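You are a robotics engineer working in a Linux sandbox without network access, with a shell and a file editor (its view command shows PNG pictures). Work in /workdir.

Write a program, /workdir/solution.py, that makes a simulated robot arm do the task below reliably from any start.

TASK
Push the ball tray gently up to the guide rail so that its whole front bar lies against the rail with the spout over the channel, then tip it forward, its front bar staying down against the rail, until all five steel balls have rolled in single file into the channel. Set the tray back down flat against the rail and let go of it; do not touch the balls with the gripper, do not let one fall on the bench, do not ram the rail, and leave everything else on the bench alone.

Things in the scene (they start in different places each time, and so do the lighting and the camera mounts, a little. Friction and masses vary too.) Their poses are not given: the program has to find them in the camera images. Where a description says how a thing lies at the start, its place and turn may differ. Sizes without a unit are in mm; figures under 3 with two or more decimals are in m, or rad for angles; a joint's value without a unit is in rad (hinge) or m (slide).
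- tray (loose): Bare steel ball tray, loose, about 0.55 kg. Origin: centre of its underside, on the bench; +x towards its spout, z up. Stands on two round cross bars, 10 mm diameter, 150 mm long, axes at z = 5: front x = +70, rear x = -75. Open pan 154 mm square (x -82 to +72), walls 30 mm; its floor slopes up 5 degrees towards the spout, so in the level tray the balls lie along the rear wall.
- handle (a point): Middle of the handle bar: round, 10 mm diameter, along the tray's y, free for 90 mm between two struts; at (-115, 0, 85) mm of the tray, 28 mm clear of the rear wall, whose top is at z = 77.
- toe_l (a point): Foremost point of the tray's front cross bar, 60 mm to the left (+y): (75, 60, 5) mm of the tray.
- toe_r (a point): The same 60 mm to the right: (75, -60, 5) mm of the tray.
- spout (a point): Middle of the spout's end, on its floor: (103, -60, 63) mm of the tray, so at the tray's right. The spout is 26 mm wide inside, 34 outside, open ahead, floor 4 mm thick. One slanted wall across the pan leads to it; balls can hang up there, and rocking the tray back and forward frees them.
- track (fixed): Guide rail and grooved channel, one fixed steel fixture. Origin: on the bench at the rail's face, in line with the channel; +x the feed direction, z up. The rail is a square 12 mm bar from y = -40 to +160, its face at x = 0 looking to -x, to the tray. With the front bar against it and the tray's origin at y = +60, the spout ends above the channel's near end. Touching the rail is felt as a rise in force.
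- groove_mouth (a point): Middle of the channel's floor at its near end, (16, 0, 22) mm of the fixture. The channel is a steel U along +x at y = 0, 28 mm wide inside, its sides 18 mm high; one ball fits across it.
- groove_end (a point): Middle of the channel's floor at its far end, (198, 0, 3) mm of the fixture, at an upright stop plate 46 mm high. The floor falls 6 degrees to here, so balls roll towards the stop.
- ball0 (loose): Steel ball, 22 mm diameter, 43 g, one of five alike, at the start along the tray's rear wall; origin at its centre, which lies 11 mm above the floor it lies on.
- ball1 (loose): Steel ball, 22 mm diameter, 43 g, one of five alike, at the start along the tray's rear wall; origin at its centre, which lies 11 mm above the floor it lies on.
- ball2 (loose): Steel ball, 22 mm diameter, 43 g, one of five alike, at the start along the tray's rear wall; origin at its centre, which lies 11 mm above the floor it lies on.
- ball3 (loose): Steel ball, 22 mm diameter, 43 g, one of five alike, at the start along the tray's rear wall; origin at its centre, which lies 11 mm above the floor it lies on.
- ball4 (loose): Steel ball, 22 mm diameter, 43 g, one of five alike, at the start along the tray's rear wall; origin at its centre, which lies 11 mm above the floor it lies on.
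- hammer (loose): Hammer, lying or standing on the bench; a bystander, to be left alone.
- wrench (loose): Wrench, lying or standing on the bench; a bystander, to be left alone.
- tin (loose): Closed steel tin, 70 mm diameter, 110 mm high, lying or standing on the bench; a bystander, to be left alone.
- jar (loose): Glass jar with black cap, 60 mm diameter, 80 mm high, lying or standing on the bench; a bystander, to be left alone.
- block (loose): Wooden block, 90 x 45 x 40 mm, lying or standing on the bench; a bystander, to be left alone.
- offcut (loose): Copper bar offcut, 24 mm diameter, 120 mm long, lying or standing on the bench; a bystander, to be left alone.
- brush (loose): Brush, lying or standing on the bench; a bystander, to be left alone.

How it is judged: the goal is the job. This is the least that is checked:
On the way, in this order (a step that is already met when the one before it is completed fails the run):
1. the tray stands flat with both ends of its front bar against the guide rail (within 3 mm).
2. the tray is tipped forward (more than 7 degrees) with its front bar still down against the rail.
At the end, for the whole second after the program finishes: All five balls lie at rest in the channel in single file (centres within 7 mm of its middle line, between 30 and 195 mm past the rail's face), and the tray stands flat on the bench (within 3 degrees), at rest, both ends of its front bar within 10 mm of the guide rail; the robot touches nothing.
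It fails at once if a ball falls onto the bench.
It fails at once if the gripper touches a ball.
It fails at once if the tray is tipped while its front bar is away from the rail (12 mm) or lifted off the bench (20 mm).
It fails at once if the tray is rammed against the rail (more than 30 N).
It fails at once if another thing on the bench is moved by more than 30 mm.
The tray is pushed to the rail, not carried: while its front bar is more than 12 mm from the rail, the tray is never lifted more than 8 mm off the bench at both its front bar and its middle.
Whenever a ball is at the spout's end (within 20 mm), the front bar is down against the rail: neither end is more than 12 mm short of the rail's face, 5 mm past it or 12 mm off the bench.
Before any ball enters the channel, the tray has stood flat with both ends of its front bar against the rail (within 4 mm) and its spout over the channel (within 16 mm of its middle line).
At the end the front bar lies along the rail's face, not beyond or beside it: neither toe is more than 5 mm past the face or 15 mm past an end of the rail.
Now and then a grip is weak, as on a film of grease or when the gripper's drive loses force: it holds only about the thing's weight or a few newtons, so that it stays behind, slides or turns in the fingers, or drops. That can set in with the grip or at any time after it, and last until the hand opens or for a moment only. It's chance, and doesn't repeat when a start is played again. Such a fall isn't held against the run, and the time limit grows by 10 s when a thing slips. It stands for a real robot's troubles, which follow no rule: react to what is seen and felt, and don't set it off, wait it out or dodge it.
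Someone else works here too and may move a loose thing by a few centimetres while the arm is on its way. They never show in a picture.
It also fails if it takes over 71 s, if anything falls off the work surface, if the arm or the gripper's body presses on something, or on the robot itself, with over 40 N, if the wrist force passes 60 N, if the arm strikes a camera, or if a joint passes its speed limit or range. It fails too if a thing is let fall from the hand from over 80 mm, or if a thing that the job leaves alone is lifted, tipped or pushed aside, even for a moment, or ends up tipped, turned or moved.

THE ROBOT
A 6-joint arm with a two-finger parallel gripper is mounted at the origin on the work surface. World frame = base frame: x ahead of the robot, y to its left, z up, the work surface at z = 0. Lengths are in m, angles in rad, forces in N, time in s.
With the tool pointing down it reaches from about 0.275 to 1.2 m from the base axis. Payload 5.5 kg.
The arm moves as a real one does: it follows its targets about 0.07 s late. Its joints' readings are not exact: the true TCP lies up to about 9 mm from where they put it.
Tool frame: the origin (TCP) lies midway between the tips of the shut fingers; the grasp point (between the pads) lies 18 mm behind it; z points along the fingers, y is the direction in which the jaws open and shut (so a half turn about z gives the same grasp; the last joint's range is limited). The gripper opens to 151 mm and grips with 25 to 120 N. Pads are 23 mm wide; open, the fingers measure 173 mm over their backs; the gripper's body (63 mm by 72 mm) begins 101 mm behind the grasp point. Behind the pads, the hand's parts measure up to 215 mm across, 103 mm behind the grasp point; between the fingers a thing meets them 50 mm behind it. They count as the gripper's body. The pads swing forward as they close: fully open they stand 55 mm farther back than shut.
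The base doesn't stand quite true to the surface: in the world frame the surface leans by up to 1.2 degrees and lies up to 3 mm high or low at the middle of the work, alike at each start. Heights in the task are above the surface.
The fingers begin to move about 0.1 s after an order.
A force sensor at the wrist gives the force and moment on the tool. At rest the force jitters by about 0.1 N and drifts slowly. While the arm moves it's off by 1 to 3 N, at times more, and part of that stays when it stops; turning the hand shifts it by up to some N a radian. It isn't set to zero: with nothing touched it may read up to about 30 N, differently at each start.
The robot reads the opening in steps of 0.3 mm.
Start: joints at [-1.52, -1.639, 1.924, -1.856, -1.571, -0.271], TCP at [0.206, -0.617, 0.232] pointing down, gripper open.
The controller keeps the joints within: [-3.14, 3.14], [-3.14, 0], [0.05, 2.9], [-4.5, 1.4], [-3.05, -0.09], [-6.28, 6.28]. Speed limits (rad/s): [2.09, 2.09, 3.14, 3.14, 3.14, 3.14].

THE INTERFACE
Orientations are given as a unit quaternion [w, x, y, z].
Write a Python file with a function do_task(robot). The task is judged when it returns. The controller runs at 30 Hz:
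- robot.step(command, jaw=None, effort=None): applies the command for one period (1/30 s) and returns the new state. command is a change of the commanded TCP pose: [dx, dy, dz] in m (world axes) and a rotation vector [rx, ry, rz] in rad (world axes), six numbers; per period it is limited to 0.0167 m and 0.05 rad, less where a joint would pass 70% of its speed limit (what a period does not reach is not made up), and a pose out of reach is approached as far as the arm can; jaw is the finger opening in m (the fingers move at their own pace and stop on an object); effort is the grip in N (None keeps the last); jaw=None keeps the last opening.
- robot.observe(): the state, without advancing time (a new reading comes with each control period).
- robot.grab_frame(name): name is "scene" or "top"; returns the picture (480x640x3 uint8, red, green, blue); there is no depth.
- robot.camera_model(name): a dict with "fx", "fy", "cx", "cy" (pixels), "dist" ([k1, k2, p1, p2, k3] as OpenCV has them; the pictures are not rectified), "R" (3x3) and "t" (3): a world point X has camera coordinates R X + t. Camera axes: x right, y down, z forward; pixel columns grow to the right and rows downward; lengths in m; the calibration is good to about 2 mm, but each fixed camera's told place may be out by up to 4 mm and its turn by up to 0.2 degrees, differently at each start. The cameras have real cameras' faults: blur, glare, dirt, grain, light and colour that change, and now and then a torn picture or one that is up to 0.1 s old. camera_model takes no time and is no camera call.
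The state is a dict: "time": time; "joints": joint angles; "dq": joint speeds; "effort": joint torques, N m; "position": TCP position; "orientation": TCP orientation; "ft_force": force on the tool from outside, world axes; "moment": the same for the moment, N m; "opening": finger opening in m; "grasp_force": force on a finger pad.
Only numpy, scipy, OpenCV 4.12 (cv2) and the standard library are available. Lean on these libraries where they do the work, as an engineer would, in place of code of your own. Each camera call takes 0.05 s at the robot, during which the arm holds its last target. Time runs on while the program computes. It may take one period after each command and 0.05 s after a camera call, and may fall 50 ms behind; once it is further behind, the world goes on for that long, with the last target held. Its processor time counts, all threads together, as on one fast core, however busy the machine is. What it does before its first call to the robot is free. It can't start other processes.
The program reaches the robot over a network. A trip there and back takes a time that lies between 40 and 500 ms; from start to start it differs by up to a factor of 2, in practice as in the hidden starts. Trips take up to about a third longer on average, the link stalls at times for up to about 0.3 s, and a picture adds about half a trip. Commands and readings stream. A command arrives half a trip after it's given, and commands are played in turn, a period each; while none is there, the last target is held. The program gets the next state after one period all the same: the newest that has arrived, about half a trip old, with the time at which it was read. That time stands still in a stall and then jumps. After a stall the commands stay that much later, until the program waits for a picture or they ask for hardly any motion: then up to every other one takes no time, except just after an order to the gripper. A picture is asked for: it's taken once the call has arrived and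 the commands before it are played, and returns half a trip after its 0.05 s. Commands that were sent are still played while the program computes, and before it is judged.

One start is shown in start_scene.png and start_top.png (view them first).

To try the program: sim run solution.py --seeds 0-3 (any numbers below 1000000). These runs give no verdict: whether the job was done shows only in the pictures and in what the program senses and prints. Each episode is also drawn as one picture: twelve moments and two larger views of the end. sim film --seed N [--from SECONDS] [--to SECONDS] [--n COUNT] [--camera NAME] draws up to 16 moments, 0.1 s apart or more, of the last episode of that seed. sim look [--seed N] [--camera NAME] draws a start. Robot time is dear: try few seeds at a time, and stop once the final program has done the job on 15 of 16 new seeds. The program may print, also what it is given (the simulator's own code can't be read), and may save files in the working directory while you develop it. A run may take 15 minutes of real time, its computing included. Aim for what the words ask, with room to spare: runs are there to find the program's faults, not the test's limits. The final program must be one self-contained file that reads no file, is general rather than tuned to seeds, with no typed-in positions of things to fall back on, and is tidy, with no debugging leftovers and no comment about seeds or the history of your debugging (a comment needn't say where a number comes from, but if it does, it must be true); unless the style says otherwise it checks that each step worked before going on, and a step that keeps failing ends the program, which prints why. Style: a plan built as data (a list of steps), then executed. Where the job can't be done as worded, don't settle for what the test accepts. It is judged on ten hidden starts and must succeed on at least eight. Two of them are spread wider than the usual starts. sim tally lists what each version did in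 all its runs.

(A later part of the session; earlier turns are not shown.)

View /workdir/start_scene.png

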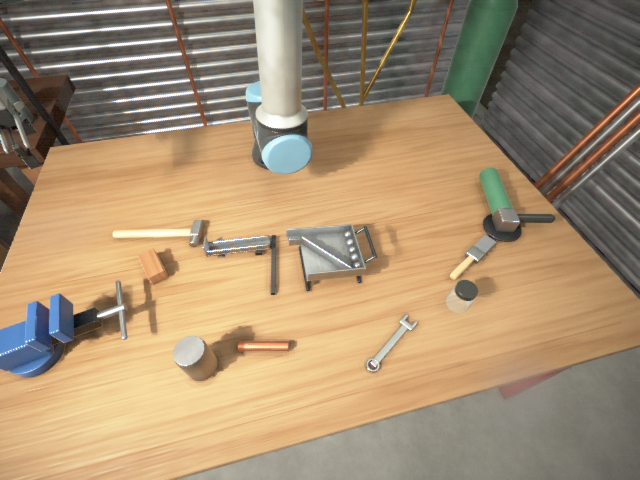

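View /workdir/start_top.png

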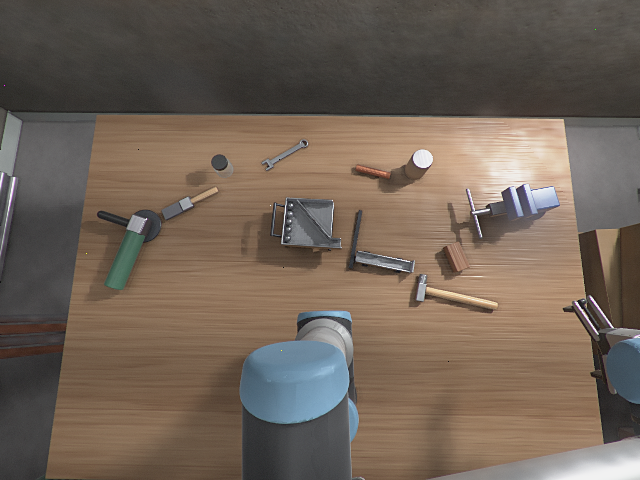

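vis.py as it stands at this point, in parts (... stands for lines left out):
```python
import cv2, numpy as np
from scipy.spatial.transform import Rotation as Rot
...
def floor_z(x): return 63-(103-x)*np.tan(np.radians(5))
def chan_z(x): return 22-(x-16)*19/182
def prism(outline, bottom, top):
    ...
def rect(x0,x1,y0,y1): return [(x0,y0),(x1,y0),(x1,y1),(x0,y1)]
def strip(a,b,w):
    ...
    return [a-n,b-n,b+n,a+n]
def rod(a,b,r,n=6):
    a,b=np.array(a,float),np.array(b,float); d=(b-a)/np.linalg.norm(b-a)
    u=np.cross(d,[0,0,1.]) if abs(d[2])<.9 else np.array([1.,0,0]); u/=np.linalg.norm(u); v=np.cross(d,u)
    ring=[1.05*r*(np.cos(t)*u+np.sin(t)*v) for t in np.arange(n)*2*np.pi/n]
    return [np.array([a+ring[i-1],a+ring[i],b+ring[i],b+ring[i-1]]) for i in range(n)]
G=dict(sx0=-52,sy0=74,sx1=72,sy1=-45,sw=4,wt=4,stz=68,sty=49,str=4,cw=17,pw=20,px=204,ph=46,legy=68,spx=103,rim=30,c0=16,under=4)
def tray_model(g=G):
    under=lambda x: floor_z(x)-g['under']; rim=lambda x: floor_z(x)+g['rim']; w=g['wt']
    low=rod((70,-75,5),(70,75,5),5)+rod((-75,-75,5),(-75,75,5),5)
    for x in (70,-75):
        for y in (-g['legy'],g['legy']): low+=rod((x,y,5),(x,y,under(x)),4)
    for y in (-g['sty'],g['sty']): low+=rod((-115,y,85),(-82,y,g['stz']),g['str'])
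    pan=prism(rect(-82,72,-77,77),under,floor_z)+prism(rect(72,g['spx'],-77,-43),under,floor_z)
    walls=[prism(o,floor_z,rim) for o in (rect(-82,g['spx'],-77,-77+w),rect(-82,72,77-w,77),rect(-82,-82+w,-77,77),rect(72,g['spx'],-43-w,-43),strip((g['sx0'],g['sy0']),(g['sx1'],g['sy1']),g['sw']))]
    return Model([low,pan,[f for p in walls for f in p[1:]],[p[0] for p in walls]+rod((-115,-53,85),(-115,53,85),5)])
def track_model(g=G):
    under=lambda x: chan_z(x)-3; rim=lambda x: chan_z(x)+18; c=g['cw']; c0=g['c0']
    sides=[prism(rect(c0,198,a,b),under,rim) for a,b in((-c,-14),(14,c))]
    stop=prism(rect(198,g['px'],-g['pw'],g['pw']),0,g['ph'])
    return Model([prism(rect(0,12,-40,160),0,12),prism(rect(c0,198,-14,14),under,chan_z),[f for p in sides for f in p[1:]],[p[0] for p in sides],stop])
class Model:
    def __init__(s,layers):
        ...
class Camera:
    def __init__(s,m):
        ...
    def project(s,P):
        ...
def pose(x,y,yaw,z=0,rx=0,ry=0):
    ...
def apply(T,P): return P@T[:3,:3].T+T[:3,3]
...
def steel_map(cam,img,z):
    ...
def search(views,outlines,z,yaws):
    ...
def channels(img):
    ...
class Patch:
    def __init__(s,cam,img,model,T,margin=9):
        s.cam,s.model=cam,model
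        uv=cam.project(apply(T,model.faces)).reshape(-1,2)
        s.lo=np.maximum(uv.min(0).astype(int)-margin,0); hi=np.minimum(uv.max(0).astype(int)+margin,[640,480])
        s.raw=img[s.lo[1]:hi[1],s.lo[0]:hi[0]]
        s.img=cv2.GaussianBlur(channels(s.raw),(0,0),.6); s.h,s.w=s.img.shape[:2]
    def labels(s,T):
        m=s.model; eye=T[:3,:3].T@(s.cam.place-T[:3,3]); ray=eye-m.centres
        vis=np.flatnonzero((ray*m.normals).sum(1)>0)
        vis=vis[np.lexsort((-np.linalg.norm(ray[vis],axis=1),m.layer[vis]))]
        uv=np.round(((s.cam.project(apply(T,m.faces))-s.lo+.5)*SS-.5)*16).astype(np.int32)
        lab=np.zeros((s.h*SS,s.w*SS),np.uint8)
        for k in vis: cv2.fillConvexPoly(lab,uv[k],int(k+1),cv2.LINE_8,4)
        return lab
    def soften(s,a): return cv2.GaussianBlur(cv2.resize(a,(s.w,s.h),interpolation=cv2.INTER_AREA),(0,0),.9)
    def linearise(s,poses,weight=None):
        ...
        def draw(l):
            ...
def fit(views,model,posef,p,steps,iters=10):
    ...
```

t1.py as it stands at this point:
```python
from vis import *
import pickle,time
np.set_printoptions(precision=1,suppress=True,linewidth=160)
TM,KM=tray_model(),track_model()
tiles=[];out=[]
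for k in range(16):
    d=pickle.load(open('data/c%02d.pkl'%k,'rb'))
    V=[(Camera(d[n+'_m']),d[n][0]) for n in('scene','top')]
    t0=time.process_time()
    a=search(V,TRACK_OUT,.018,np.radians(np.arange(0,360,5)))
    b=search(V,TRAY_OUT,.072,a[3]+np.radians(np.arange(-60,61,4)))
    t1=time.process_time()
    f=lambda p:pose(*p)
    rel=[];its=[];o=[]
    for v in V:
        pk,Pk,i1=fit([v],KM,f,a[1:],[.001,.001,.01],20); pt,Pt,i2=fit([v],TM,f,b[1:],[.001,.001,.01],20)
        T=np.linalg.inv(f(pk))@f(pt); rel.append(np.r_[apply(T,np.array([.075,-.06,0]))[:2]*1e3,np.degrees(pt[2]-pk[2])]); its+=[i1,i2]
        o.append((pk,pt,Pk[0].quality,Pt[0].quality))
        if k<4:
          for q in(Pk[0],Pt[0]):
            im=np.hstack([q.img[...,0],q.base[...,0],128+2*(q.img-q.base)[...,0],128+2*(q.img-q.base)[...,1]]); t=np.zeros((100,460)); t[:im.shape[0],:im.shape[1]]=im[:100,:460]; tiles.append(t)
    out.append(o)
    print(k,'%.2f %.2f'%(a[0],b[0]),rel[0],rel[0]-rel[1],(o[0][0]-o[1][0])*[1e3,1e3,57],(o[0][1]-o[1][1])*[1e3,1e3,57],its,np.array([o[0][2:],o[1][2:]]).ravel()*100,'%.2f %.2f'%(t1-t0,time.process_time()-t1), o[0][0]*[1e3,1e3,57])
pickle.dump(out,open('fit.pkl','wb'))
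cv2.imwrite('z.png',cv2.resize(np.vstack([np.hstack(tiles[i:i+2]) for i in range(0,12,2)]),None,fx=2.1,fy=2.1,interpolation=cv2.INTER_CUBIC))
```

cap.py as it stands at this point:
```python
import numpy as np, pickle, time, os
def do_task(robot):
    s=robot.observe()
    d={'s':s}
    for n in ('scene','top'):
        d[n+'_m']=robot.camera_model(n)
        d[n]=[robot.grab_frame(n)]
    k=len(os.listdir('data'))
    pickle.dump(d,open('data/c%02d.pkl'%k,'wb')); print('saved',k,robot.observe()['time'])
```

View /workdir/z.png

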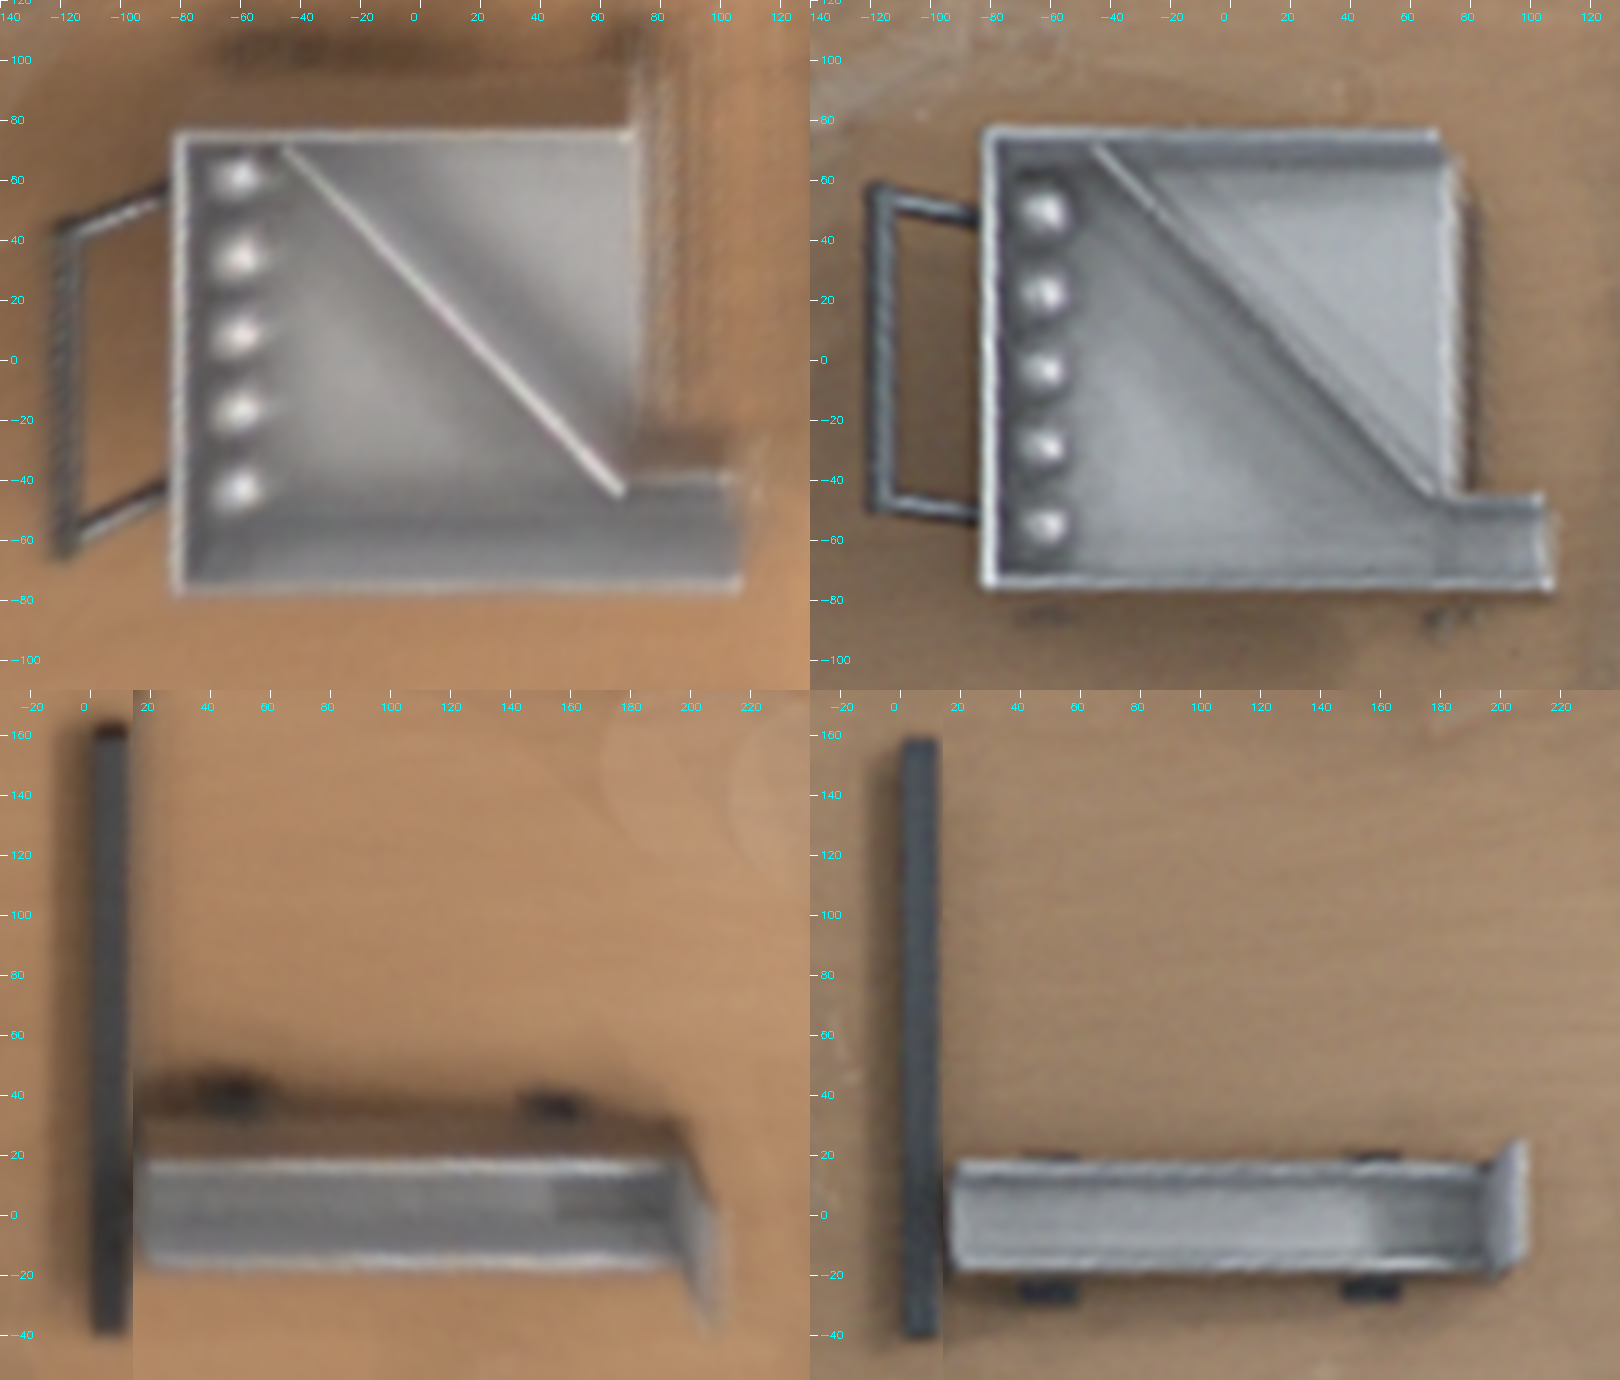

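```bash
cd /workdir; python3 - <<'E'
s=open('vis.py').read()
s=s.replace("G=dict(sx0=-52,sy0=74,sx1=72,sy1=-45,sw=4,wt=4,stz=68,sty=49,str=4,cw=17,pw=20,px=204,ph=46,legy=68,spx=103,rim=30,c0=16,under=4)",
"G=dict(sx0=-46,sy0=73,sx1=69,sy1=-45,sw=4,wt=4,stz=60,sty=50,str=4,cw=18,pw=20,px=204,ph=46,legy=68,spx=103,rim=30,c0=16,under=4,sph=22,spr=30,fy=25,fh=5,hl=54,ch=18,x1=72)\nB=dict(i=.6,m=.75,hp=2.5,cw=1.)")
s=s.replace("walls=[prism(o,floor_z,rim) for o in (rect(-82,g['spx'],-77,-77+w),rect(-82,72,77-w,77),rect(-82,-82+w,-77,77),rect(72,g['spx'],-43-w,-43),strip((g['sx0'],g['sy0']),(g['sx1'],g['sy1']),g['sw']))]",
"walls=[prism(o,floor_z,rim) for o in (rect(-82,70,-77,-77+w),rect(-82,g['x1'],77-w,77),rect(-82,-82+w,-77,77),strip((g['sx0'],g['sy0']),(g['sx1'],g['sy1']),g['sw']))]\n    walls+=[prism(rect(70,g['spx'],-43-w,-43),floor_z,lambda x:floor_z(x)+g['sph']),prism(rect(70,g['spx'],-77,-77+w),floor_z,lambda x:floor_z(x)+g['spr'])]")
s=s.replace("(-115,-53,85),(-115,53,85)","(-115,-g['hl'],85),(-115,g['hl'],85)").replace("chan_z(x)+18","chan_z(x)+g['ch']")
s=s.replace("Model([prism(rect(0,12,-40,160),0,12),","Model([prism(rect(0,12,-40,160),0,12)+prism(rect(40,60,-g['fy'],g['fy']),0,g['fh'])+prism(rect(146,166,-g['fy'],g['fy']),0,g['fh']),")
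i=s.index("    def soften"); j=s.index("def fit(")
s=s[:i]+'''    def linearise(s,poses):
        blur=lambda a,sg: cv2.GaussianBlur(a,(0,0),sg)
        hp=lambda a: a-blur(a,B['hp'])
        lab=s.labels(poses[0]); n=len(s.model.faces)+1
        pix=(np.arange(s.h*SS)[:,None]//SS)*s.w+np.arange(s.w*SS)//SS
        used=np.flatnonzero(np.bincount(lab.ravel(),minlength=n)); idx=np.zeros(n,int); idx[used]=np.arange(len(used))
        A=np.bincount((pix*len(used)+idx[lab]).ravel(),minlength=s.h*s.w*len(used)).astype(np.float32).reshape(s.h,s.w,-1)/SS**2
        A=blur(A,B['m']); bgc=A[...,:1]
        free=(bgc[...,0]>.97).astype(np.float32)
        bg=(blur(s.img*free[...,None],2.5)+1e-4*s.img[free>0].mean(0))/(blur(free,2.5)[...,None]+1e-4)
        near=blur(bgc[...,0],1.)<.98
        prior=np.median(s.img[bgc[...,0]<.1],0)
        y=hp(s.img-bgc*bg-(1-bgc)*prior)[near]
        A=hp(A[...,1:])[near]
        lut=np.zeros((256,1,3),np.float32); lut[0,0,2]=1
        dc=np.linalg.solve(A.T@A+.03*np.eye(A.shape[1],dtype=np.float32),A.T@y)
        lut[1:,0,:2]=prior; lut[used[1:],0,:2]+=dc
        def draw(l):
            r=blur(cv2.resize(cv2.LUT(cv2.merge([l]*3),lut),(s.w,s.h),interpolation=cv2.INTER_AREA),B['m']); return r[...,:2]+r[...,2:]*bg
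        res=y-A@dc
        sig=1.48*np.median(np.abs(res),0)+.5
        w=1/(1+(res/(2*sig))**2)/sig**2*[1,B['cw']]
        s.quality=1-(res**2).sum()/(hp(s.img)[near]**2).sum()
        s.base=draw(lab); s.res=hp(s.img-s.base); s.sig=sig
        if not poses[1]: return
        J=np.stack([hp(draw(s.labels(a))-draw(s.labels(b)))[near]/2 for a,b in poses[1]],-1)
        return np.einsum('pc,pci,pcj->ij',w,J,J),np.einsum('pc,pci,pc->i',w,J,res)
'''+s[j:]
s=s.replace("channels(s.raw),(0,0),.6)","channels(s.raw),(0,0),B['i'])")
open('vis.py','w').write(s)
s=open('t1.py').read()
s=s.replace("128+2*(q.img-q.base)[...,0],128+2*(q.img-q.base)[...,1]","128+3*q.res[...,0],128+3*q.res[...,1]")
open('t1.py','w').write(s)
E
OMP_NUM_THREADS=1 python3 t1.py
```

View /workdir/z.png

```text
0 0.66 0.71 [-50.2  35.2   5. ] [ 0.2 -0.5 -0.2] [ 3.7 -1.7  0.7] [ 2.2 -0.8  0.5] [7, 7, 7, 8] [66.1 60.  76.3 61.6] 0.28 0.52 [ 538.2 -111.9  255.3]
1 0.61 0.75 [-68.3  20.9  -4.3] [ 0.3 15.8  0.8] [-5.4 -0.9  0.1] [ 8.8 -3.7  0.9] [7, 19, 5, 2] [58.2 48.5 79.1 69.8] 0.28 0.62 [ 474.9 -112.1  254.7]
2 0.65 0.69 [-100.6  -21.3   -2.7] [-1.6 -1.7 -0. ] [-3.9  0.2  0.4] [-6.8  1.9  0.4] [6, 9, 7, 11] [81.  62.4 74.2 69.7] 0.27 0.61 [500.9  44.4 272.2]
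3 0.66 0.67 [-85.1  14.    4.2] [-1.4 -1.1 -0.2] [ 2.5 -2.2  0.6] [ 0.  -0.2  0.4] [6, 8, 6, 19] [68.7 53.9 76.5 70. ] 0.27 0.69 [479.3  14.  267.9]
4 0.66 0.72 [-76.5 -17.   -7.6] [-1.3  1.7 -0.3] [-2.1 -0.1  0.9] [-1.8  1.6  0.6] [5, 8, 8, 14] [80.5 61.9 78.9 71.8] 0.28 0.60 [465.3  54.8 257.2]
5 0.69 0.78 [-102.8  -15.3   -7.7] [ 0.8 -1.3  0. ] [3.7 1.9 0.3] [1.4 1.3 0.4] [15, 6, 10, 8] [73.8 66.1 80.  70.2] 0.27 0.65 [ 560.  -111.7  271.3]
6 0.63 0.68 [-97.2 -37.9  -8. ] [-1.1  1.3 -0.3] [ 0.5 -2.6  0.9] [-0.4 -1.4  0.6] [4, 8, 8, 6] [70.  65.5 75.  64. ] 0.27 0.45 [467.9  -2.3 270.5]
7 0.60 0.70 [-55.2 -15.4  10.7] [0.2 0.1 0. ] [-2.1 -2.   0.6] [-3.4 -1.6  0.6] [5, 5, 4, 4] [73.4 58.  70.2 56.4] 0.27 0.39 [ 566.  -133.   255.1]
8 0.65 0.71 [-54.6  -6.2  10. ] [-0.6 -0.9 -0.4] [2.7 0.6 0.5] [1.3 1.6 0.1] [6, 10, 5, 4] [73.4 58.2 78.7 68.3] 0.27 0.55 [545.2 -64.  255.5]
9 0.68 0.82 [-77.1  15.7  -7.8] [ 1.  -1.1  0. ] [10.6 -0.5  0.5] [ 8.2 -0.4  0.5] [17, 12, 11, 8] [77.4 70.5 77.1 70.1] 0.28 0.80 [442.5 -85.9 262. ]
10 0.74 0.75 [-100.9   19.8   -1.9] [-1.8  0.7 -0.3] [ 4.8 -0.1  0.8] [3.  2.3 0.5] [9, 11, 8, 7] [79.  58.1 78.7 71.9] 0.30 0.74 [519.1  92.2 279.5]
11 0.57 0.75 [-99.9  19.6  -8.5] [ 0.6  1.  -0. ] [ 6.7 -5.4  0.7] [ 5.9 -4.7  0.7] [17, 16, 6, 5] [72.2 60.7 78.  77.1] 0.31 0.81 [ 452.7 -112.8  255.7]
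12 0.65 0.76 [-80.2  23.1 -10.5] [-3.9 11.7  0.9] [-3.7 -6.9 -0.1] [ 6.5 -0.6  0.8] [16, 15, 12, 5] [47.9 46.1 79.2 68.1] 0.28 0.93 [ 478.  -103.4  276.7]
13 0.60 0.75 [-109.1   17.4  -11.3] [ 0.3 -0.1 -0.3] [-3.5 -4.9  0.4] [-4.5 -4.8  0.1] [6, 8, 10, 9] [73.3 59.8 64.6 63.3] 0.31 0.63 [428.9 -35.6 261.9]
14 0.60 0.70 [-97.8   2.8  -8.7] [-0.7 -2.6  0.1] [ 0.6 -1.   0.2] [-2.6 -0.1  0.3] [6, 3, 11, 12] [60.1 51.7 79.8 68.4] 0.35 0.58 [530.2  47.  270.5]
15 0.65 0.77 [-70.4 -30.2  -3. ] [ 3.  -1.3  0.5] [ 3.1  1.6 -0.1] [ 1.  -0.5  0.3] [10, 10, 6, 13] [59.5 51.9 75.  69.4] 0.28 0.70 [442.9 -21.8 255.5]
[ WARN:0@15.426] global loadsave.cpp:1063 imwrite_ Unsupported depth image for selected encoder is fallbacked to CV_8U.
```

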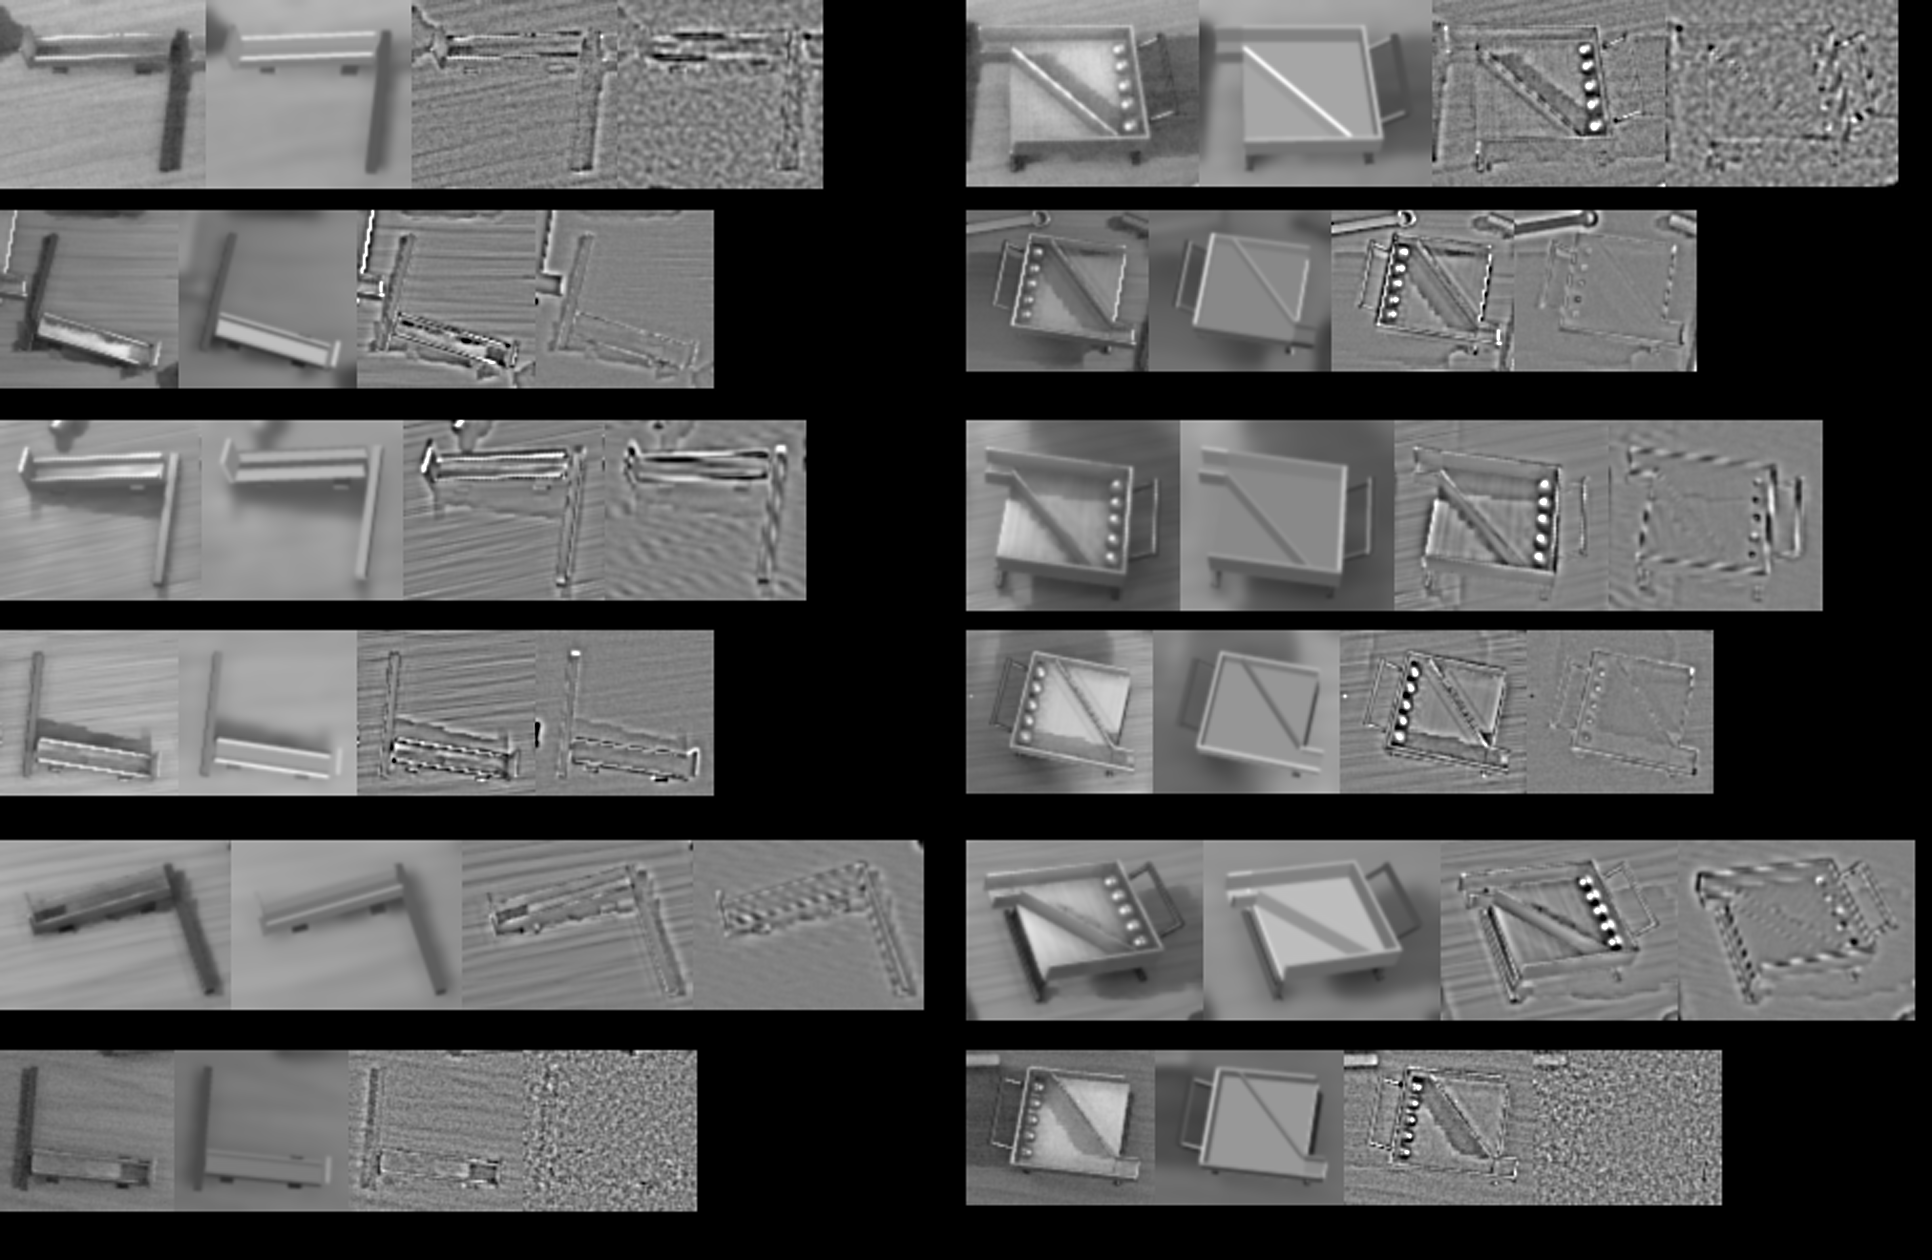

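```bash
cd /workdir; python3 - <<'E'
s=open('vis.py').read()
s=s.replace("dc=np.linalg.solve(A.T@A+.03*np.eye(A.shape[1],dtype=np.float32),A.T@y)","pinv=np.linalg.solve(A.T@A+.03*np.eye(A.shape[1],dtype=np.float32),A.T); dc=pinv@y")
s=s.replace("        return np.einsum('pc,pci,pcj","        J-=(A@(pinv@J.reshape(len(J),-1))).reshape(J.shape)\n        return np.einsum('pc,pci,pcj")
s=s.replace("s.quality=1-(res**2).sum()/(hp(s.img)[near]**2).sum()","raw=hp(s.img)[near]; s.quality=1-(res**2).sum()/(raw**2).sum(); s.gain=(raw**2).sum()-(res**2).sum()")
s=s.replace("g)*1.5","g)*1.3")
open('vis.py','w').write(s)
E
cat > t3.py <<'E'
from vis import *
import vis,pickle
np.set_printoptions(precision=2,suppress=True,linewidth=160)
from multiprocessing import Pool
F=pickle.load(open('fit.pkl','rb'))
D=[pickle.load(open('data/c%02d.pkl'%k,'rb')) for k in range(16)]
V=[[(Camera(d[n+'_m']),d[n][0]) for n in('scene','top')] for d in D]
P={(k,c,o):np.r_[F[k][c][o],0,0] for k in range(16) for c in(0,1) for o in(0,1)}
for k in(1,12): P[k,0,0][:2]=P[k,0,1][:2]-P[k,1,1][:2]+P[k,1,0][:2]
def pf(p): return pose(p[0],p[1],p[2],0,p[3],p[4])
def refit(a):
    key,p,g,free=a;k,c,o=key; M=(track_model,tray_model)[o](g)
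    if free: return fit([V[k][c]],M,pf,p,[.001,.001,.01,.02,.02],12)[0]
    return np.r_[fit([V[k][c]],M,lambda q:pf(np.r_[q,p[3:]]),p[:3],[.001,.001,.01],8)[0],p[3:]]
def score(a):
    key,p,g=a;k,c,o=key; M=(track_model,tray_model)[o](g)
    q=Patch(*V[k][c],(track_model,tray_model)[o](G),pf(p)); q.model=M; q.linearise((pf(p),[])); return q.gain/(q.img-cv2.GaussianBlur(q.img,(0,0),2.5)).var()/q.img.size
g=dict(G)
names={0:'cw pw px ph c0 fy fh ch'.split(),1:'sx0 sy0 sx1 sy1 sw wt stz sty str legy spx rim under sph spr hl x1'.split()}
with Pool(4) as pool:
  for r in range(4):
    P=dict(zip(P,pool.map(refit,[(k,p,g,False) for k,p in P.items()])))
    for o in(0,1):
        S=lambda g:np.mean(pool.map(score,[(k,p,g) for k,p in P.items() if k[2]==o]))
        b=S(g)
        for n in names[o]:
            for sg in(1,-1):
                st=(.5 if n in('sw','wt','str','cw') else 1)*sg
                for _ in range(4):
                    h=dict(g);h[n]+=st;v=S(h)
                    if v>b: b,g=v,h
                    else: break
        print(o,b)
    print(g)
  Q=dict(zip(P,pool.map(refit,[(k,p,g,True) for k,p in P.items()])))
for c in(0,1):
    for o in(0,1):
        a=np.degrees([p[3:] for k,p in Q.items() if k[1:]==(c,o)]); print(c,o,np.median(a,0),a.std(0))
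pickle.dump((P,g),open('fit2.pkl','wb'))
E
time OMP_NUM_THREADS=1 python3 t3.py
```

```text
0 0.5859817
1 0.5517566
{'sx0': -46, 'sy0': 73, 'sx1': 69, 'sy1': -45, 'sw': 4.5, 'wt': 4, 'stz': 63, 'sty': 50, 'str': 4.5, 'cw': 18, 'pw': 20, 'px': 203, 'ph': 45, 'legy': 72, 'spx': 105, 'rim': 30, 'c0': 16, 'under': 4, 'sph': 21, 'spr': 32, 'fy': 26, 'fh': 7, 'hl': 54, 'ch': 18, 'x1': 70}
0 0.586384
1 0.5556319
{'sx0': -46, 'sy0': 73, 'sx1': 69, 'sy1': -45, 'sw': 4.5, 'wt': 4.5, 'stz': 62, 'sty': 50, 'str': 4.5, 'cw': 18, 'pw': 20, 'px': 203, 'ph': 45, 'legy': 72, 'spx': 105, 'rim': 30, 'c0': 16, 'under': 5, 'sph': 21, 'spr': 32, 'fy': 26, 'fh': 8, 'hl': 54, 'ch': 18, 'x1': 70}
0 0.58706415
1 0.5560467
{'sx0': -46, 'sy0': 73, 'sx1': 69, 'sy1': -45, 'sw': 5.0, 'wt': 4.5, 'stz': 63, 'sty': 50, 'str': 4.5, 'cw': 18, 'pw': 20, 'px': 203, 'ph': 45, 'legy': 72, 'spx': 106, 'rim': 30, 'c0': 16, 'under': 5, 'sph': 21, 'spr': 31, 'fy': 25, 'fh': 10, 'hl': 54, 'ch': 18, 'x1': 70}
0 0.58667934
1 0.5560638
{'sx0': -46, 'sy0': 73, 'sx1': 69, 'sy1': -45, 'sw': 5.0, 'wt': 4.5, 'stz': 63, 'sty': 50, 'str': 4.5, 'cw': 18, 'pw': 20, 'px': 203, 'ph': 45, 'legy': 72, 'spx': 106, 'rim': 30, 'c0': 16, 'under': 5, 'sph': 21, 'spr': 31, 'fy': 25, 'fh': 10, 'hl': 54, 'ch': 18, 'x1': 70}
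0 0 [ 0.61 -0.03] [0.65 0.9 ]
0 1 [0.5  0.41] [0.35 0.46]
1 0 [0.8  1.03] [0.77 1.18]
1 1 [ 0.25 -0.05] [0.67 0.5 ]

real	0m54.287s
user	2m58.051s
sys	0m16.584s
```

```bash
cd /workdir; cat > part_vision.py <<'E'
import cv2
import numpy as np
from scipy.spatial.transform import Rotation

cv2.setNumThreads(1)
MM = 1e-3
DEG = np.pi / 180


class StepFailed(Exception):
    """A step did not work; `resume` names the step of the plan to go back to."""

    def __init__(self, why, resume=None):
        super().__init__(why)
        self.resume = resume


# ---------------------------------------------------------------- frames

def frame(place=(0, 0, 0), turn=(0, 0, 0)):
    T = np.eye(4)
    T[:3, :3] = Rotation.from_rotvec(turn).as_matrix()
    T[:3, 3] = place
    return T


def apply(T, points):
    return points @ T[:3, :3].T + T[:3, 3]


def flat_frame(p):
    return frame((p[0], p[1], 0), (0, 0, p[2]))


def tray_frame(p):
    """Frame of the tray from (x, y, yaw, tilt); x, y: foremost point of its front bar."""
    axis = np.array([-5, 0, 5]) * MM
    return flat_frame(p) @ frame(axis, (0, p[3], 0)) @ frame(np.array([-70, 0, -5]) * MM)


# ---------------------------------------------------------------- shapes (mm)

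def pan_floor(x):
    return 63 - (103 - x) * np.tan(5 * DEG)


def channel_floor(x):
    return 22 - (x - 16) * 19 / 182


def bench(x):
    return 0 * x


def rect(x0, x1, y0, y1):
    return [(x0, y0), (x1, y0), (x1, y1), (x0, y1)]


def prism(outline, floor, low, high):
    """Top and four sides of an upright prism, from `low` to `high` above floor(x)."""
    xy = np.array(outline, float)
    lo, hi = (np.c_[xy, floor(xy[:, 0]) + h] for h in (low, high))
    return [hi] + [np.array([lo[i - 1], lo[i], hi[i], hi[i - 1]]) for i in range(4)]


def rod(a, b, radius):
    """A round bar as six faces."""
    a, b = np.array(a, float), np.array(b, float)
    along = Rotation.align_vectors([b - a], [[0, 0, 1]])[0]
    t = np.arange(6) * np.pi / 3
    ring = along.apply(radius * np.c_[np.cos(t), np.sin(t), 0 * t])
    return [np.array([a + ring[i - 1], a + ring[i], b + ring[i], b + ring[i - 1]]) for i in range(6)]


class Shape:
    """Faces in layers that hide one another from above, and the outline at one height."""

    def __init__(self, layers, outline, height):
        self.faces = np.array([f for layer in layers for f in layer]) * MM
        self.layer = np.array([i for i, layer in enumerate(layers) for _ in layer])
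        self.centres = self.faces.mean(1)
        self.normals = np.cross(self.faces[:, 2] - self.faces[:, 0], self.faces[:, 3] - self.faces[:, 1])
        self.outline, self.height = np.array(outline) * MM, height * MM


def tray_shape():
    stand = []
    for x in (70, -75):
        stand += rod((x, -75, 5), (x, 75, 5), 5)
        for y in (-71, 71):
            stand += rod((x, y, 5), (x, y, pan_floor(x) - 4), 4)
    for y in (-50, 50):
        stand += rod((-115, y, 85), (-82, y, 63), 4.5)
    plan = [rect(-82, 72, -77, 77), rect(72, 105, -77, -43)]
    floor = [f for part in plan for f in prism(part, pan_floor, -4, 0)]
    slanted = [(-47.6, 71.4), (67.4, -46.6), (70.6, -43.4), (-44.4, 74.6)]
    walls = [prism(part, pan_floor, 0, 30) for part in
             (rect(-82, 105, -77, -73), rect(-82, 70, 73, 77), rect(-82, -78, -77, 77), slanted)]
    walls.append(prism(rect(70, 105, -47, -43), pan_floor, 0, 21))
    rims = [w[0] for w in walls] + rod((-115, -54, 85), (-115, 54, 85), 5)
    return Shape([stand, floor, [f for w in walls for f in w[1:]], rims],
                 plan + [rect(-118, -112, -50, 50)], 72)


def track_shape():
    base = prism(rect(0, 12, -40, 160), bench, 0, 12)
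    for x in (40, 146):
        base += prism(rect(x, x + 20, -25, 25), bench, 0, 8)
    floor = prism(rect(16, 198, -14, 14), channel_floor, -3, 0)
    sides = [prism(rect(16, 198, y, y + 4), channel_floor, -3, 18) for y in (-18, 14)]
    stop = prism(rect(198, 203, -20, 20), bench, 0, 46)
    return Shape([base, floor, [f for s in sides for f in s[1:]], [s[0] for s in sides], stop],
                 [rect(1, 11, -40, 160), rect(16, 203, -18, 18)], 20)


TRAY, TRACK = tray_shape(), track_shape()


# ---------------------------------------------------------------- vision

def blur(image, sigma):
    return cv2.GaussianBlur(image, (0, 0), sigma)


def detail(image):
    return image - blur(image, 2.5)


class Camera:
    """A camera that looks at points given in the frame `base`."""

    def __init__(self, model, base=np.eye(4)):
        self.model = model
        self.view = np.c_[model["R"], model["t"]] @ base
        self.place = -self.view[:, :3].T @ self.view[:, 3]
        self.K = np.array([[model["fx"], 0, model["cx"]], [0, model["fy"], model["cy"]], [0, 0, 1]])

    def project(self, points):
        seen = apply(self.view, points).reshape(-1, 3)
        uv = cv2.projectPoints(seen, np.zeros(3), np.zeros(3), self.K, np.array(self.model["dist"], float))[0]
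        return uv.reshape(points.shape[:-1] + (2,))

    def sample(self, image, points):
        return cv2.remap(image, self.project(points).astype(np.float32), None, cv2.INTER_LINEAR,
                         borderMode=cv2.BORDER_REPLICATE)


def search(views, shape, xs, ys, yaws, cell=4 * MM):
    """Rough (x, y, yaw) of a shape: where its outline best matches what is greyer than the wood."""
    X, Y = np.meshgrid(np.arange(*xs, cell), np.arange(*ys, cell))
    steel = 0
    for camera, image in views:
        rgb = blur(image.astype(np.float32), 0.8)
        tint = camera.sample((rgb[..., 0] - rgb[..., 2]) / (rgb.sum(2) + 15), np.dstack([X, Y, 0 * X + shape.height]))
        steel = steel + np.clip(1 - tint / np.median(tint), 0, 1) / len(views)
    middle = (shape.outline.min((0, 1)) + shape.outline.max((0, 1))) / 2
    half = int(np.linalg.norm(shape.outline - middle, axis=2).max() / cell) + 3
    steel = np.pad(steel, half)
    found = []
    for yaw in yaws:
        R = flat_frame((0, 0, yaw))[:2, :2]
        inside = np.zeros((2 * half + 1,) * 2, np.uint8)
        for part in (shape.outline - middle) @ R.T / cell + half:
            cv2.fillConvexPoly(inside, np.round(part * 16).astype(np.int32), 255, cv2.LINE_AA, 4)
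        inside = blur(inside.astype(np.float32) / 255, 0.8)
        around = np.clip(6 * blur(inside, 5), 0, 1) * (1 - inside)
        match = cv2.matchTemplate(steel, inside / inside.sum() - around / around.sum(), cv2.TM_CCORR)
        _, score, _, (i, j) = cv2.minMaxLoc(match)
        found.append((score, *(np.array([X[j, i], Y[j, i]]) - R @ middle), yaw))
    return np.array(max(found)[1:])


class Patch:
    """The part of one picture around a shape, to be compared with drawings of that shape."""
    FINE = 4

    def __init__(self, camera, image, shape, T, hidden=()):
        self.camera, self.shape = camera, shape
        uv = camera.project(apply(T, shape.faces)).reshape(-1, 2).astype(int)
        self.corner = np.clip(uv.min(0) - 10, 0, np.array(image.shape[1::-1]) - 20)
        end = np.maximum(uv.max(0) + 10, self.corner + 20)
        rgb = image[self.corner[1]:end[1], self.corner[0]:end[0]].astype(np.float32)
        self.image = blur(np.dstack([rgb.mean(2), 1.5 * (rgb[..., 0] - rgb[..., 2])]), 0.6)
        self.size = h, w = self.image.shape[:2]
        self.pixel = np.arange(h * self.FINE)[:, None] // self.FINE * w + np.arange(w * self.FINE) // self.FINE
        covered = np.zeros(self.size, np.uint8)
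        for points in hidden:
            hull = cv2.convexHull((camera.project(points) - self.corner).astype(np.int32))
            cv2.fillConvexPoly(covered, hull, 1)
        self.clear = cv2.dilate(covered, np.ones((3, 3))) == 0

    def faces(self, T):
        """Picture of face numbers (0: background), drawn back to front."""
        shape = self.shape
        rays = apply(np.linalg.inv(T), self.camera.place) - shape.centres
        order = np.lexsort((-np.linalg.norm(rays, axis=1), shape.layer))
        order = order[(rays * shape.normals).sum(1)[order] > 0]
        uv = (self.camera.project(apply(T, shape.faces[order])) - self.corner + 0.5) * self.FINE - 0.5
        labels = np.zeros(self.pixel.shape, np.uint8)
        for k, corners in zip(order, np.round(uv * 16).astype(np.int32)):
            cv2.fillConvexPoly(labels, corners, int(k) + 1, cv2.LINE_8, 4)
        return labels

    def compare(self, T, nudged=()):
        """Give each face the colour that fits best. Returns the share of the picture's detail that
        this explains, and robust normal equations for steps along the pairs of frames `nudged`."""
        labels = self.faces(T)
        present = np.bincount(labels.ravel()) > 0
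        count = present.sum()
        column = (np.cumsum(present) - 1)[labels]
        cover = np.bincount((self.pixel * count + column).ravel(), minlength=self.clear.size * count)
        cover = blur(cover.reshape(*self.size, count).astype(np.float32) / self.FINE ** 2, 0.75)
        empty = cover[..., :1]
        free = (empty[..., 0] > 0.97).astype(np.float32)
        ground = blur(self.image * free[..., None], 2.5) + 1e-4 * self.image.mean((0, 1))
        ground /= blur(free, 2.5)[..., None] + 1e-4
        near = (blur(empty, 1.0) < 0.98) & self.clear
        if near.sum() < 200:
            return 0.0, np.zeros((len(nudged),) * 2), np.zeros(len(nudged))
        grey = np.median(self.image[empty[..., 0] < 0.5], 0)
        A = detail(cover[..., 1:])[near]
        y = detail(self.image - empty * ground - (1 - empty) * grey)[near]
        solver = np.linalg.solve(A.T @ A + 0.03 * np.eye(count - 1, dtype=np.float32), A.T)
        colours = solver @ y
        rest = y - A @ colours
        explained = 1 - (rest ** 2).sum() / ((detail(self.image)[near] ** 2).sum() + 1)
        if not nudged:
            return explained, None, None
        table = np.zeros((256, 1, 3), np.float32)
        table[0, 0, 2], table[1:, 0, :2] = 1, grey
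        table[np.flatnonzero(present)[1:], 0, :2] += colours

        def draw(pose):
            fine = cv2.LUT(cv2.merge([self.faces(pose)] * 3), table)
            drawn = blur(cv2.resize(fine, self.size[::-1], interpolation=cv2.INTER_AREA), 0.75)
            return drawn[..., :2] + drawn[..., 2:] * ground

        J = np.stack([detail(draw(a) - draw(b))[near] / 2 for a, b in nudged], -1)
        J -= (A @ (solver @ J.reshape(len(J), -1))).reshape(J.shape)
        sigma = 1.48 * np.median(np.abs(rest), 0) + 0.5
        weight = 1 / (sigma ** 2 + rest ** 2 / 4)
        return explained, np.einsum("pc,pci,pcj->ij", weight, J, J), np.einsum("pc,pci,pc->i", weight, J, rest)


def refine(views, shape, to_frame, starts, free=3, hidden=()):
    """Fit the first `free` pose values (x, y, yaw, tilt) to the pictures, from the best of `starts`.
    Returns the pose and the share of each picture's detail that it explains."""
    starts = np.atleast_2d(starts)
    patches = [Patch(camera, image, shape, to_frame(starts.mean(0)), hidden) for camera, image in views]
    p = max(starts, key=lambda s: sum(patch.compare(to_frame(s))[0] for patch in patches)).copy()
    steps = np.diag([MM, MM, 0.01, 0.01])[:free, :len(p)]
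    for _ in range(10):
        nudged = [(to_frame(p + s), to_frame(p - s)) for s in steps]
        explained, H, g = zip(*[patch.compare(to_frame(p), nudged) for patch in patches])
        move = np.clip(1.3 * np.linalg.solve(sum(H) + np.eye(free), sum(g)), -3, 3)
        p += move @ steps
        if np.abs(move).max() < 0.12:
            break
    return p, np.array(explained)


def around(p, reach, spacing=3 * MM):
    """Poses on a square grid about p, along p's own axes."""
    ticks = np.arange(-round(reach / spacing), round(reach / spacing) + 1) * spacing
    return [np.r_[apply(flat_frame(p), np.array([x, y, 0]))[:2], p[2:]] for x in ticks for y in ticks]
E
cat > t4.py <<'E'
from part_vision import *
import pickle,time
np.set_printoptions(precision=1,suppress=True,linewidth=170)
E=[]
for k in range(16):
    d=pickle.load(open('data/c%02d.pkl'%k,'rb'))
    V=[(Camera(d[n+'_m']),d[n][0]) for n in('scene','top')]
    t0=time.process_time()
    a=search(V,TRACK,(.25,1),(-.6,.6),np.arange(0,360,5)*DEG); t1=time.process_time()
    pt,qt=refine(V[1:],TRACK,flat_frame,around(a,6*MM))
    ps,qs=refine(V[:1],TRACK,flat_frame,around(pt,9*MM)); t2=time.process_time()
    W=[(Camera(c.model,flat_frame(p)),i) for (c,i),p in zip(V,(ps,pt))]
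    b=search(W,TRAY,(-.45,.1),(-.25,.35),np.arange(-48,49,3)*DEG)
    b=np.r_[apply(flat_frame(b),np.array([.075,0,0]))[:2],b[2],0]
    p,q=refine(W,TRAY,tray_frame,around(b,3*MM));t3=time.process_time()
    p4,_=refine(W,TRAY,tray_frame,p,4);t4=time.process_time()
    r=[refine([w],TRAY,tray_frame,p)[0] for w in W]; u=np.array([1e3,1e3,57.3,57.3]); E.append((r[0]-r[1])*u)
    print(k,(a-pt)*u[:3],(ps-pt)*u[:3],(b-p)*u,p*u,(p4-p)*u,E[-1],np.r_[qs,qt,q]*100,np.diff([t0,t1,t2,t3,t4]))
print(np.mean(E,0),np.std(E,0))
E
OMP_NUM_THREADS=1 python3 t4.py
```

```text
0 [ 4.3  0.4 -1. ] [ 4.2 -1.5  0.6] [-1.  -5.3 -2.   0. ] [-55.7  95.6   5.    0. ] [-0.1 -0.   0.   0.2] [ 0.4 -0.9 -0.2  0. ] [66.  76.5 59.6 62.9] [0.3 0.6 0.5 0.1]
1 [ 2.   1.1 -0.9] [ 7.2 -3.8  0.1] [-1.4 -4.1 -0.9  0. ] [-63.5  65.6  -5.1   0. ] [ 0.8 -0.1  0.  -0.8] [0.1 2.9 0.5 0. ] [74.1 80.  47.8 69.1] [0.2 0.5 0.4 0.2]
2 [-7.2 -3.5  1.8] [-3.6  0.3  0.4] [ 0.8 -1.8 -0.2  0. ] [-97.4  39.5  -2.8   0. ] [-0.2  0.2 -0.1  1.5] [-1.6 -1.8 -0.2  0. ] [81.3 75.2 60.8 67.4] [0.2 0.5 0.5 0.4]
3 [-2.5 -2.2  1.3] [ 2.7 -2.4  0.7] [ 0.7 -4.8 -1.3  0. ] [-89.3  75.1   4.3   0. ] [-0.1  0.1  0.   0.3] [-1.3 -1.3 -0.4  0. ] [69.4 81.7 53.8 69.4] [0.2 0.5 0.5 0.2]
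4 [-6.7 -0.1  2.3] [-2.4 -0.4  1.1] [-1.6 -4.9 -1.4  0. ] [-67.9  42.2  -7.6   0. ] [ 0.3 -0.1  0.1 -0.3] [-0.8  1.8 -0.3  0. ] [80.9 79.4 62.2 69.3] [0.2 0.5 0.4 0.2]
5 [-6.8 -1.9  2.6] [4.2 2.  0.3] [-2.4 -3.4 -1.1  0. ] [-95.1  44.7  -7.9   0. ] [-0.4  0.   0.   0.6] [ 0.5 -1.7 -0.1  0. ] [74.  80.4 65.2 71.1] [0.2 0.5 0.4 0.2]
6 [ 2.7 -2.2 -1.1] [ 0.7 -2.7  0.9] [-1.2 -3.6 -1.2  0. ] [-88.3  20.8  -7.8   0. ] [-0.1  0.1 -0.   0.2] [-0.6  0.9  0.1  0. ] [70.3 75.7 65.5 63.9] [0.2 0.5 0.4 0.1]
7 [ 2.5  1.1 -0.9] [-1.5 -2.   0.5] [ 1.1 -4.3 -1.5  0. ] [-66.6  43.1  10.5   0. ] [ 0.1  0.   0.  -0.1] [ 0.5 -0.3  0.   0. ] [73.6 70.9 58.5 56.3] [0.2 0.6 0.5 0.1]
8 [ 4.1  2.7 -1.4] [3.2 0.7 0.4] [-0.4 -2.  -1.1  0. ] [-65.1  52.7  10.1   0. ] [-0.2  0.   0.   0.4] [-0.2 -1.2 -0.2  0. ] [73.8 78.8 58.3 68.2] [0.2 0.5 0.5 0.2]
9 [-0.5  0.4  2.1] [10.8 -0.3  0.4] [-0.1 -2.7 -1.1  0. ] [-69.4  76.   -7.9   0. ] [-0.5  0.1 -0.   0.6] [ 0.7 -1.3  0.   0. ] [77.4 77.3 70.5 71.9] [0.2 0.5 0.5 0.2]
10 [ 3.3 -2.  -0.2] [5.5 0.1 0.8] [-2.8 -1.8 -1.1  0. ] [-97.8  79.5  -1.9   0. ] [-0.4  0.2  0.   0.8] [-1.6 -0.4 -0.3  0. ] [79.2 78.8 56.  69.6] [0.2 0.5 0.5 0.2]
11 [ 5.   1.5 -1.4] [ 7.4 -5.4  0.7] [-2.1 -1.3 -0.5  0. ] [-91.4  78.6  -8.5   0. ] [ 0.  -0.1 -0.  -0.2] [ 0.7  0.2 -0.1  0. ] [72.7 78.7 61.  77.4] [0.2 0.6 0.5 0.1]
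12 [-4.2 -6.1  1.8] [ 5.8 -5.3 -0. ] [-2.2 -1.6 -0.7  0. ] [-64.1  66.7 -11.3   0. ] [-0.  0.  0. -0.] [0.8 1.  0.5 0. ] [68.4 80.2 58.7 68.4] [0.2 0.6 0.5 0.1]
13 [-9.  -2.4  2.2] [-3.2 -4.8  0.4] [-0.6 -3.  -0.6  0. ] [-97.7  76.1 -11.4   0. ] [-0.1 -0.  -0.   0.1] [ 0.7 -0.4 -0.3  0. ] [73.7 64.9 60.6 62.6] [0.3 0.7 0.5 0.2]
14 [-8.2 -7.6  3.2] [ 0.5 -1.2  0.2] [-1.2 -3.2 -0.1  0. ] [-88.3  64.4  -8.9   0. ] [-0.6 -0.3 -0.   1.3] [-0.9 -2.1 -0.   0. ] [60.4 80.6 51.  67.6] [0.2 0.6 0.6 0.4]
15 [-7.2 -1.9  3. ] [ 3.5  1.5 -0.1] [ 0.5 -4.7  0.4  0. ] [-69.1  30.5  -3.4   0. ] [-0.9  0.1 -0.1  1.1] [ 2.3 -2.3  0.2  0. ] [60.3 75.4 49.5 69. ] [0.4 0.7 0.5 0.2]
[-0.  -0.4 -0.   0. ] [1.  1.4 0.3 0. ]
```

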